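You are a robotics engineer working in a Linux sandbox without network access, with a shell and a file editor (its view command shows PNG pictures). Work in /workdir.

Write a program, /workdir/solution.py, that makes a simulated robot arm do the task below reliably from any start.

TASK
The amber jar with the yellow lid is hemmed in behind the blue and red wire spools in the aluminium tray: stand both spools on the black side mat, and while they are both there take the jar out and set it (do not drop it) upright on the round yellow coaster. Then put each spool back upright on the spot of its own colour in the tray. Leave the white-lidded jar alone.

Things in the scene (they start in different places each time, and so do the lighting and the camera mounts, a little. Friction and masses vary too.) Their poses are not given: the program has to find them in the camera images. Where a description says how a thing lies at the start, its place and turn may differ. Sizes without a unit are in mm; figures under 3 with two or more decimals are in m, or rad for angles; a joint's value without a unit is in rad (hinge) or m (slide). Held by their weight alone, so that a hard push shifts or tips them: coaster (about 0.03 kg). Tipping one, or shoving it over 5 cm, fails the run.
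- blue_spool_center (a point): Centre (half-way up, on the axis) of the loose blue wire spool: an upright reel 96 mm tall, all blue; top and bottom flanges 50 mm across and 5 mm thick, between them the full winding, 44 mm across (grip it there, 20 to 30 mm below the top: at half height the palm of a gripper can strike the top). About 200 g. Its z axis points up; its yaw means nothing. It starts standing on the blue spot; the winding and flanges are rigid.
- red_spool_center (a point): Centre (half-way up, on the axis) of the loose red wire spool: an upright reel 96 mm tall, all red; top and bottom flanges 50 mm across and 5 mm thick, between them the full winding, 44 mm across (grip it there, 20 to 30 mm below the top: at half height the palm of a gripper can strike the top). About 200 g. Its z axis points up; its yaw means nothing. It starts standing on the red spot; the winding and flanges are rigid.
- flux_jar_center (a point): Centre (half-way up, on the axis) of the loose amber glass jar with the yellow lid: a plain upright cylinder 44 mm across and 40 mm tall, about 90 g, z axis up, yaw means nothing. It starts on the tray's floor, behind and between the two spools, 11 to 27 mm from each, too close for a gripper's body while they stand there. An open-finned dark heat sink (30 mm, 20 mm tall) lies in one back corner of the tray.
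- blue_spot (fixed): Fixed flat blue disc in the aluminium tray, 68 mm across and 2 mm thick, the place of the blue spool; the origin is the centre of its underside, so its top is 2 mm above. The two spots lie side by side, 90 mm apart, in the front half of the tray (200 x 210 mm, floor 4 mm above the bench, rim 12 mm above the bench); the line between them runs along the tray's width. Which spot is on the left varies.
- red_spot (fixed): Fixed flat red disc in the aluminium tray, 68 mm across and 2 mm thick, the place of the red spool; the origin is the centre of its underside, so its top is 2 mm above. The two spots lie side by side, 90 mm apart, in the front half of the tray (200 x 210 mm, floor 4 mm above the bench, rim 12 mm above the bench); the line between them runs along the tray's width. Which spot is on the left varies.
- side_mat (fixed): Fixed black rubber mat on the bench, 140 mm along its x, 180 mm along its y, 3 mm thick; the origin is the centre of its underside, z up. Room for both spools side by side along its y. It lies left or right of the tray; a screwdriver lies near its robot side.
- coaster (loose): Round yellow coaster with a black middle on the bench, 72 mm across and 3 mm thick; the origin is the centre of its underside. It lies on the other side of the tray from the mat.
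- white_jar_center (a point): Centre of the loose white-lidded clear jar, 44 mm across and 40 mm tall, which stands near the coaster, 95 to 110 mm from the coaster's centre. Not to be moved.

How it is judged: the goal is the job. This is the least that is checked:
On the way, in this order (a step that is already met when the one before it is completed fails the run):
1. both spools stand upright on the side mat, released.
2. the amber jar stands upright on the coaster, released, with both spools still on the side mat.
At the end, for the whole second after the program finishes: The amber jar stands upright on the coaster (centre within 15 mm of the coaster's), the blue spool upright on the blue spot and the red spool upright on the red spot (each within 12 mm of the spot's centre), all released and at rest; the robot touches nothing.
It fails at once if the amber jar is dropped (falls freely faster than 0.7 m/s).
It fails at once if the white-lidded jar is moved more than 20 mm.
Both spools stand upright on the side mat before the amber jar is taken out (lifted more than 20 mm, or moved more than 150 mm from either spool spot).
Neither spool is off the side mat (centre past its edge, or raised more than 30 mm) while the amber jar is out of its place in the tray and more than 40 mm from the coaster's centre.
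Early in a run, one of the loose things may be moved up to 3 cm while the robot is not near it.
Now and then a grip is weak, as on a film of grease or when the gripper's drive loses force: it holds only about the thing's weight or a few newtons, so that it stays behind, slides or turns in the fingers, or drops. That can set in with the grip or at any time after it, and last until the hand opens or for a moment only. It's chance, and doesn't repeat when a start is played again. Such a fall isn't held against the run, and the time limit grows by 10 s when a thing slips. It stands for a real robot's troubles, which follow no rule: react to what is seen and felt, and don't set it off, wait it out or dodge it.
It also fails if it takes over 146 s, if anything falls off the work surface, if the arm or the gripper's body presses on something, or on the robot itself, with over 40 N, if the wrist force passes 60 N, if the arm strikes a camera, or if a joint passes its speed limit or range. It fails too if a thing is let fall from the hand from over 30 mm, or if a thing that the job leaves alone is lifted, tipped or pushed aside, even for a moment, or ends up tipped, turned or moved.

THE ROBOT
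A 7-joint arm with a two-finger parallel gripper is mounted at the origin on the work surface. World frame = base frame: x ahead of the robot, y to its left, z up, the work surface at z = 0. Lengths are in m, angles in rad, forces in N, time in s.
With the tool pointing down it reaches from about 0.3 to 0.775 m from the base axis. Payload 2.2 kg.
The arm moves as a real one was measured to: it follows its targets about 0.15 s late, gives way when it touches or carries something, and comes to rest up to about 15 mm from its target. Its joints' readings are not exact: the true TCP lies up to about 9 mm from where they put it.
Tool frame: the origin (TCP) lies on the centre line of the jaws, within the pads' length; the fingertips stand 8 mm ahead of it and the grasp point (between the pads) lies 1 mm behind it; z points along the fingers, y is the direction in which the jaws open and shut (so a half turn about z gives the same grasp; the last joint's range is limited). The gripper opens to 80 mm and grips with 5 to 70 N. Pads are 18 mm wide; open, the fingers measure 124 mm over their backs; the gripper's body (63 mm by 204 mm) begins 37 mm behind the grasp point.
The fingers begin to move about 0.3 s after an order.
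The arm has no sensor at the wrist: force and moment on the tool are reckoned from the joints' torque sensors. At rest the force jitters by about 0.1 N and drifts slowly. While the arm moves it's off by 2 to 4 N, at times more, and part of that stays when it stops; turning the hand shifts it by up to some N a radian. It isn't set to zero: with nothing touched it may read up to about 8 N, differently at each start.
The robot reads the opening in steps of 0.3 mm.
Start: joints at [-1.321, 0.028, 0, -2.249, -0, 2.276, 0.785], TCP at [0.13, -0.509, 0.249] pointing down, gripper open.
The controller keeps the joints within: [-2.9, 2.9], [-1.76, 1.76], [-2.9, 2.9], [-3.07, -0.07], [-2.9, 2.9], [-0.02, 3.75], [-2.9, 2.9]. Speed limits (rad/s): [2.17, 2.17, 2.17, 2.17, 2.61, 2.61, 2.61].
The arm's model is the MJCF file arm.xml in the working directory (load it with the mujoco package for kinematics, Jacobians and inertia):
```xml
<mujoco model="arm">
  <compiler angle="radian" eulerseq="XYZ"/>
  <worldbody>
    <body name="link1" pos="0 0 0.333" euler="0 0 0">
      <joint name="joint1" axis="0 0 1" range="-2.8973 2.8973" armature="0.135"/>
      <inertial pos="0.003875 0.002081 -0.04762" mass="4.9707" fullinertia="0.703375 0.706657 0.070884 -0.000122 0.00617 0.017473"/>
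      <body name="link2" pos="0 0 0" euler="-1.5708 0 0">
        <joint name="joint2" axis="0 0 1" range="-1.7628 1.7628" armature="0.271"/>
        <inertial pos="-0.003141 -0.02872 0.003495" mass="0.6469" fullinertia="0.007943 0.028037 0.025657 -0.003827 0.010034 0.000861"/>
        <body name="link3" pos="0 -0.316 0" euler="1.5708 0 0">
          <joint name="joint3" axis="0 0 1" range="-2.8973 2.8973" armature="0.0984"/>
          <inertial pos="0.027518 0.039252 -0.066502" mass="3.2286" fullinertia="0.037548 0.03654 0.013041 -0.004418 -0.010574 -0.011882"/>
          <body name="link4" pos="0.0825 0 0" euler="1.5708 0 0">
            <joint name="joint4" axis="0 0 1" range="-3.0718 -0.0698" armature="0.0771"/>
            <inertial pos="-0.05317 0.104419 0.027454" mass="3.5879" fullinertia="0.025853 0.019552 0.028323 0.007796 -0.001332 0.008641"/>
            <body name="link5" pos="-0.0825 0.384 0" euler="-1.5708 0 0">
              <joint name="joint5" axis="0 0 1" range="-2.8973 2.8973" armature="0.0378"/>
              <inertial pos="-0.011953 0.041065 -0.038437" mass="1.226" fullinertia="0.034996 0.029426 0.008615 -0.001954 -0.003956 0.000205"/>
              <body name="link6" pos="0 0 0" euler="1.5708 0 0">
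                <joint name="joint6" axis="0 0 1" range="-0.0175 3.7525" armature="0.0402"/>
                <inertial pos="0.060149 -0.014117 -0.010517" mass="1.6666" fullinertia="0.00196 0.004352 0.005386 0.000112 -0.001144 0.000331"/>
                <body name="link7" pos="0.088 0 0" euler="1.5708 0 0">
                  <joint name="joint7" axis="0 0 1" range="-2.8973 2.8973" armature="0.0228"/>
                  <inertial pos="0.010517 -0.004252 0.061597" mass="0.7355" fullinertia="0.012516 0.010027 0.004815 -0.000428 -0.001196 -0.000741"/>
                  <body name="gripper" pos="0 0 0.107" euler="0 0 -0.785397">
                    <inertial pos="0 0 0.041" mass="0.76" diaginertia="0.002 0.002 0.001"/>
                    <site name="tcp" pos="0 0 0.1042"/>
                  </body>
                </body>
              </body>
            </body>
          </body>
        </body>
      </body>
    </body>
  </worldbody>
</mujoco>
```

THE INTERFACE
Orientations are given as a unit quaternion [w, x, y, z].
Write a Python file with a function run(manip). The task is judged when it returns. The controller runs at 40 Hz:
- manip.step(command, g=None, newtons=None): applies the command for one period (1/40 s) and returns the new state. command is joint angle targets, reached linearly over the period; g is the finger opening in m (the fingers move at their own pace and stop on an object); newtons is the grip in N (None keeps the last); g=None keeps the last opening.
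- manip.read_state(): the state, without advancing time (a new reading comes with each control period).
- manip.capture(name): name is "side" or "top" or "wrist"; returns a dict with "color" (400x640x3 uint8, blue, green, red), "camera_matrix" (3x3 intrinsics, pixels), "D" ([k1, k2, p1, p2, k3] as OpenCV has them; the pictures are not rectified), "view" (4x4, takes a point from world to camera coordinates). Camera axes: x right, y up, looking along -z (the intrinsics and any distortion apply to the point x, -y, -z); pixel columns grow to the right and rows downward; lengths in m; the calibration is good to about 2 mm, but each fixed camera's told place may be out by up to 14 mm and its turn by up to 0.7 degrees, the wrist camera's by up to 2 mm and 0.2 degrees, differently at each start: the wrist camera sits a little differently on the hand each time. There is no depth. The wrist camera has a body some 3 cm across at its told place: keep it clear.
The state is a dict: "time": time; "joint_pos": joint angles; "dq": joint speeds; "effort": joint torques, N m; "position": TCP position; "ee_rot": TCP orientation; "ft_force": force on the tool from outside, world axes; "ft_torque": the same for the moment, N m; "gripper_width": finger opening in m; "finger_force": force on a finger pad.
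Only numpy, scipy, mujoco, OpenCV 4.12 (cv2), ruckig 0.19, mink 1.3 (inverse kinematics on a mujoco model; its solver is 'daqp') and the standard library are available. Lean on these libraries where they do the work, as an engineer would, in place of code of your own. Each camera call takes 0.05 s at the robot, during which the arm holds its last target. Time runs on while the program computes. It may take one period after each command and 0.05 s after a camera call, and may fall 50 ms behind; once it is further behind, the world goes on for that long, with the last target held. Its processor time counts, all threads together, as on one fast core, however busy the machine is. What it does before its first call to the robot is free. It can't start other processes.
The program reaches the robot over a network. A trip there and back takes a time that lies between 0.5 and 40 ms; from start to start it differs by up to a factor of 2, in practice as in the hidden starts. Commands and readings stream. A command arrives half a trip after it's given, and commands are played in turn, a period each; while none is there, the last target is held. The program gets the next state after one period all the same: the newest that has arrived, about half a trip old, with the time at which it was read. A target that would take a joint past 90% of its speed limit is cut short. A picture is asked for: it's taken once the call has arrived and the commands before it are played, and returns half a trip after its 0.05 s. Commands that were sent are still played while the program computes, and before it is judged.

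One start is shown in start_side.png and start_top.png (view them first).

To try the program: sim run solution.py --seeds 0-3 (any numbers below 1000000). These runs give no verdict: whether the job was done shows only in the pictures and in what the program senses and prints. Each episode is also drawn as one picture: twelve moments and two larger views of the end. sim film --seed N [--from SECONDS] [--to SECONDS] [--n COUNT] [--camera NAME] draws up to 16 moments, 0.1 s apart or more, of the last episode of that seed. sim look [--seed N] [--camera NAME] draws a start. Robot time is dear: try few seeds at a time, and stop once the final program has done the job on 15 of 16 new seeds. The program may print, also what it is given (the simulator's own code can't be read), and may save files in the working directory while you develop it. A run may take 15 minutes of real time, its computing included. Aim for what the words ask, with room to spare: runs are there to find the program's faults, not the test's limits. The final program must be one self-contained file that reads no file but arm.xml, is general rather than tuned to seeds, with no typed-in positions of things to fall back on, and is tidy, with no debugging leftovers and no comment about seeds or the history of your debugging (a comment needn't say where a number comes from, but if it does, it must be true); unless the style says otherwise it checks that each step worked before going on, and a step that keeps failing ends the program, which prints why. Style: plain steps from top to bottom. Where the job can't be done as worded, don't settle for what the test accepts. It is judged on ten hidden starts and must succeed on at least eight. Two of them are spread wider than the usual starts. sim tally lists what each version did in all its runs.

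View /workdir/start_side.png

View /workdir/start_top.png

```bash
cd /workdir; ls -la; sim --help; sim run --help; sim look --help; sim film --help; nproc; python -V
```

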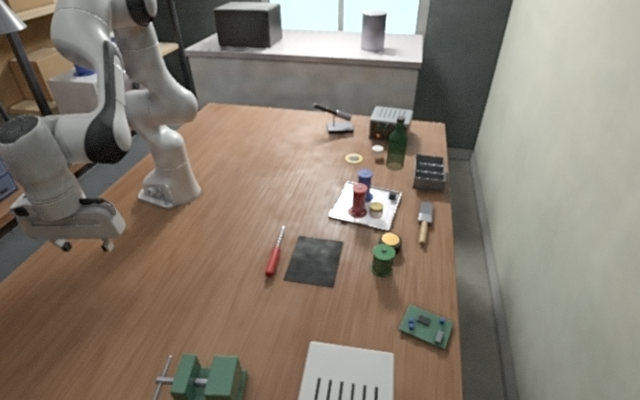

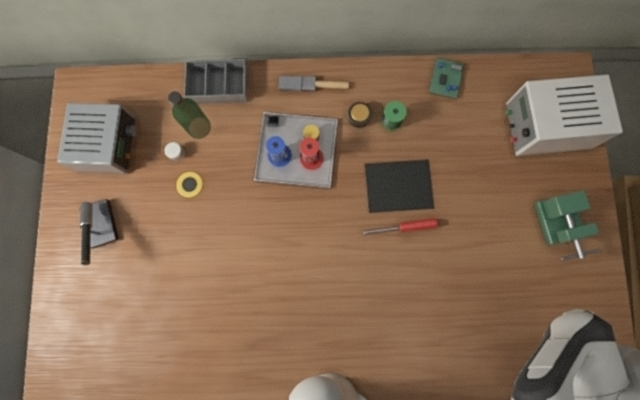

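```text
total 632
drwxr-xr-x  3 agent agent   4096 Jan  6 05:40 .
drwxr-xr-x 23 root  root    4096 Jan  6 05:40 ..
-rw-r--r--  1 agent agent   2543 Jan  1  1970 arm.xml
drwxr-xr-x  2 agent agent   4096 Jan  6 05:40 pics
-rw-r--r--  1 agent agent 317608 Jan  1  1970 start_side.png
-rw-r--r--  1 agent agent 307928 Jan  1  1970 start_top.png
usage: sim [-h] {run,look,film,tally} ...

positional arguments:
  {run,look,film,tally}

options:
  -h, --help            show this help message and exit
usage: sim run [-h] [--seeds SEEDS] [--film] program

positional arguments:
  program

options:
  -h, --help     show this help message and exit
  --seeds SEEDS
  --film
usage: sim look [-h] [--seed SEED] [--camera CAMERA]

options:
  -h, --help       show this help message and exit
  --seed SEED
  --camera CAMERA
usage: sim film [-h] [--seed SEED] [--from START] [--to STOP] [--n N]
                [--camera CAMERA]

options:
  -h, --help       show this help message and exit
  --seed SEED
  --from START
  --to STOP
  --n N
  --camera CAMERA
4
Python 3.13.15
```

```bash
cd /workdir; ls pics; sim tally; for s in 1 2 3 4 5 6; do sim look --seed $s --camera top; done; sim look --seed 1 --camera wrist; ls pics
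```

```text
no runs yet
picture: /workdir/pics/look_1.png
picture: /workdir/pics/look_2.png
picture: /workdir/pics/look_3.png
picture: /workdir/pics/look_4.png
picture: /workdir/pics/look_5.png
picture: /workdir/pics/look_6.png
picture: /workdir/pics/look_7.png
look_1.png
look_2.png
look_3.png
look_4.png
look_5.png
look_6.png
look_7.png
```

```bash
cd /workdir; python -c "
import cv2,numpy as np
I=[cv2.imread(f'pics/look_{i}.png') for i in range(1,8)]
print([i.shape for i in I])
cv2.imwrite('m.png',np.vstack([np.hstack(I[k:k+2]) for k in (0,2,4)]))"
```

View /workdir/m.png

View /workdir/pics/look_7.png

```text
[(400, 640, 3), (400, 640, 3), (400, 640, 3), (400, 640, 3), (400, 640, 3), (400, 640, 3), (400, 640, 3)]
```

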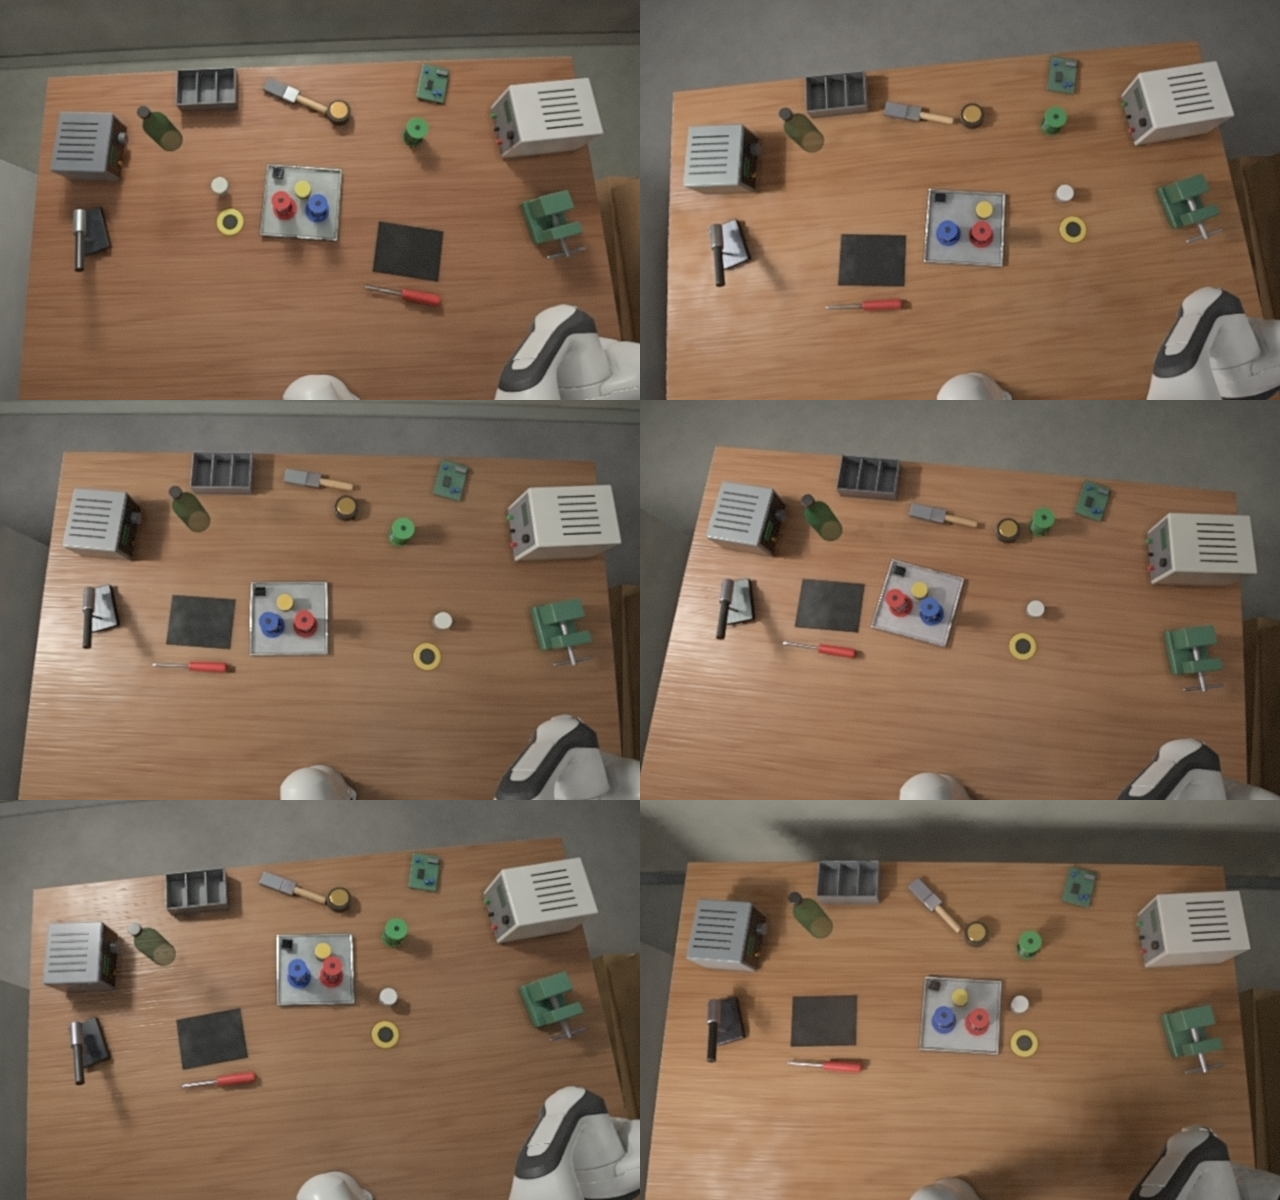

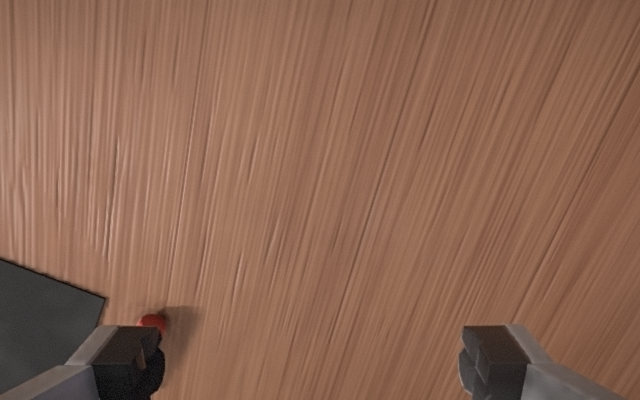

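```bash
cd /workdir; mkdir -p d; cat > probe0.py <<'E'
import numpy as np, pickle, time
from scipy.spatial.transform import Rotation as R
def run(m):
    np.set_printoptions(precision=4,suppress=True)
    s=m.read_state(); print(s)
    c={n:m.capture(n) for n in ('top','side','wrist')}
    for n in c:
        print(n,c[n]['camera_matrix'],c[n]['D'],np.linalg.inv(c[n]['view']),sep='\n')
    T=np.eye(4);T[:3,:3]=R.from_quat(s['ee_rot'],scalar_first=True).as_matrix();T[:3,3]=s['position']
    print(T);print(np.linalg.inv(T)@np.linalg.inv(c['wrist']['view']))
    pickle.dump((s,c),open(f'd/p0_{int(c["top"]["color"].sum())}.pkl','wb'))
E
sim run probe0.py --seeds 1-2; ls d
```

```text
seed 1: ran (1.46 s)
  peaks (forces smoothed over 0.04 s; joint_speed as a share of its limit): {'wrist_N': 0.05, 'joint_speed': 0.0}
  printed:
    {'time': 0.0, 'joint_pos': array([-1.3211,  0.0309,  0.0001, -2.2481,  0.    ,  2.2764,  0.7854]), 'dq': array([-0.0022, -0.    ,  0.0028,  0.0024,  0.0015,  0.002 ,  0.0013]), 'effort': array([  0.5778, -30.3377,   0.6484,  20.6831,   0.518 ,   2.097 ,
            -0.0542]), 'position': array([ 0.1298, -0.5087,  0.2478]), 'ee_rot': array([-0.0008,  0.7897, -0.6135, -0.001 ]), 'ft_force': array([-0.335 , -3.1565, -0.746 ]), 'ft_torque': array([-0.0219, -0.0024, -0.0137]), 'finger_force': 0.0, 'gripper_width': 0.080618}
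    top
    [[441.2712   0.     320.6623]
     [  0.     441.2712 198.6316]
     [  0.       0.       1.    ]]
    [-0.0384  0.      0.      0.      0.    ]
    [[-0.0404  0.9772 -0.2083  0.2699]
     [-0.9991 -0.0426 -0.0059 -0.0044]
     [-0.0147  0.2079  0.978   1.1991]
     [ 0.      0.      0.      1.    ]]
    side
    [[363.6341   0.     313.828 ]
     [  0.     363.6341 197.6163]
     [  0.       0.       1.    ]]
    [-0.0593  0.      0.      0.      0.    ]
    [[ 0.9737 -0.1202  0.1935  0.7442]
     [ 0.2263  0.6057 -0.7628 -0.8831]
     [-0.0255  0.7865  0.617   0.7634]
     [ 0.      0.      0.      1.    ]]
    wrist
    [[404.6381   0.     318.7979]
     [  0.     404.6381 207.682 ]
     [  0.       0.       1.    ]]
    [0.0216 0.     0.     0.     0.    ]
    [[-0.969   0.2333  0.081   0.1458]
     [-0.247  -0.9149 -0.3192 -0.5768]
     [-0.0004 -0.3293  0.9442  0.3323]
     [ 0.      0.      0.      1.    ]]
    [[ 0.2472 -0.969  -0.0006  0.1298]
     [-0.969  -0.2472  0.0025 -0.5087]
     [-0.0026 -0.     -1.      0.2478]
     [ 0.      0.      0.      1.    ]]
    [[-0.0003  0.9451  0.3269  0.0698]
     [ 1.      0.0001  0.0005  0.0013]
     [ 0.0004  0.3269 -0.9451 -0.0847]
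     [ 0.      0.      0.      1.    ]]
seed 2: ran (1.47 s)
  peaks (forces smoothed over 0.04 s; joint_speed as a share of its limit): {'wrist_N': 0.05, 'joint_speed': 0.0}
  printed:
    {'time': 0.0, 'joint_pos': array([-1.3211,  0.0309,  0.0001, -2.2481, -0.    ,  2.2764,  0.7854]), 'dq': array([ 0.0016,  0.001 ,  0.0016, -0.0017,  0.0011,  0.0007,  0.0005]), 'effort': array([  0.0628, -31.3541,   0.0958,  22.4255,   0.3123,   2.5941,
            -0.0679]), 'position': array([ 0.1298, -0.5087,  0.2478]), 'ee_rot': array([-0.0008,  0.7897, -0.6135, -0.001 ]), 'ft_force': array([-0.1688,  0.0494, -2.7512]), 'ft_torque': array([ 0.032 , -0.2114, -0.0086]), 'finger_force': 0.0, 'gripper_width': 0.080618}
    top
    [[441.2712   0.     320.6623]
     [  0.     441.2712 198.6316]
     [  0.       0.       1.    ]]
    [-0.0384  0.      0.      0.      0.    ]
    [[-0.1094  0.9722 -0.207   0.2883]
     [-0.994  -0.107   0.0228  0.0087]
     [ 0.      0.2083  0.9781  1.2134]
     [ 0.      0.      0.      1.    ]]
    side
    [[363.6341   0.     313.828 ]
     [  0.     363.6341 197.6163]
     [  0.       0.       1.    ]]
    [-0.0593  0.      0.      0.      0.    ]
    [[ 0.9694 -0.169   0.178   0.7427]
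     [ 0.2448  0.6152 -0.7494 -0.8743]
     [ 0.0171  0.77    0.6378  0.7865]
     [ 0.      0.      0.      1.    ]]
    wrist
    [[404.6381   0.     318.7979]
     [  0.     404.6381 207.682 ]
     [  0.       0.       1.    ]]
    [0.0216 0.     0.     0.     0.    ]
    [[-0.969   0.2333  0.081   0.1458]
     [-0.247  -0.9149 -0.3192 -0.5768]
     [-0.0004 -0.3293  0.9442  0.3323]
     [ 0.      0.      0.      1.    ]]
    [[ 0.2472 -0.969  -0.0006  0.1298]
     [-0.969  -0.2472  0.0025 -0.5087]
     [-0.0026  0.     -1.      0.2478]
     [ 0.      0.      0.      1.    ]]
    [[-0.0003  0.9451  0.3269  0.0698]
     [ 1.      0.0001  0.0005  0.0014]
     [ 0.0004  0.3269 -0.9451 -0.0847]
     [ 0.      0.      0.      1.    ]]
2 run
p0_77821705.pkl
p0_82226720.pkl
```

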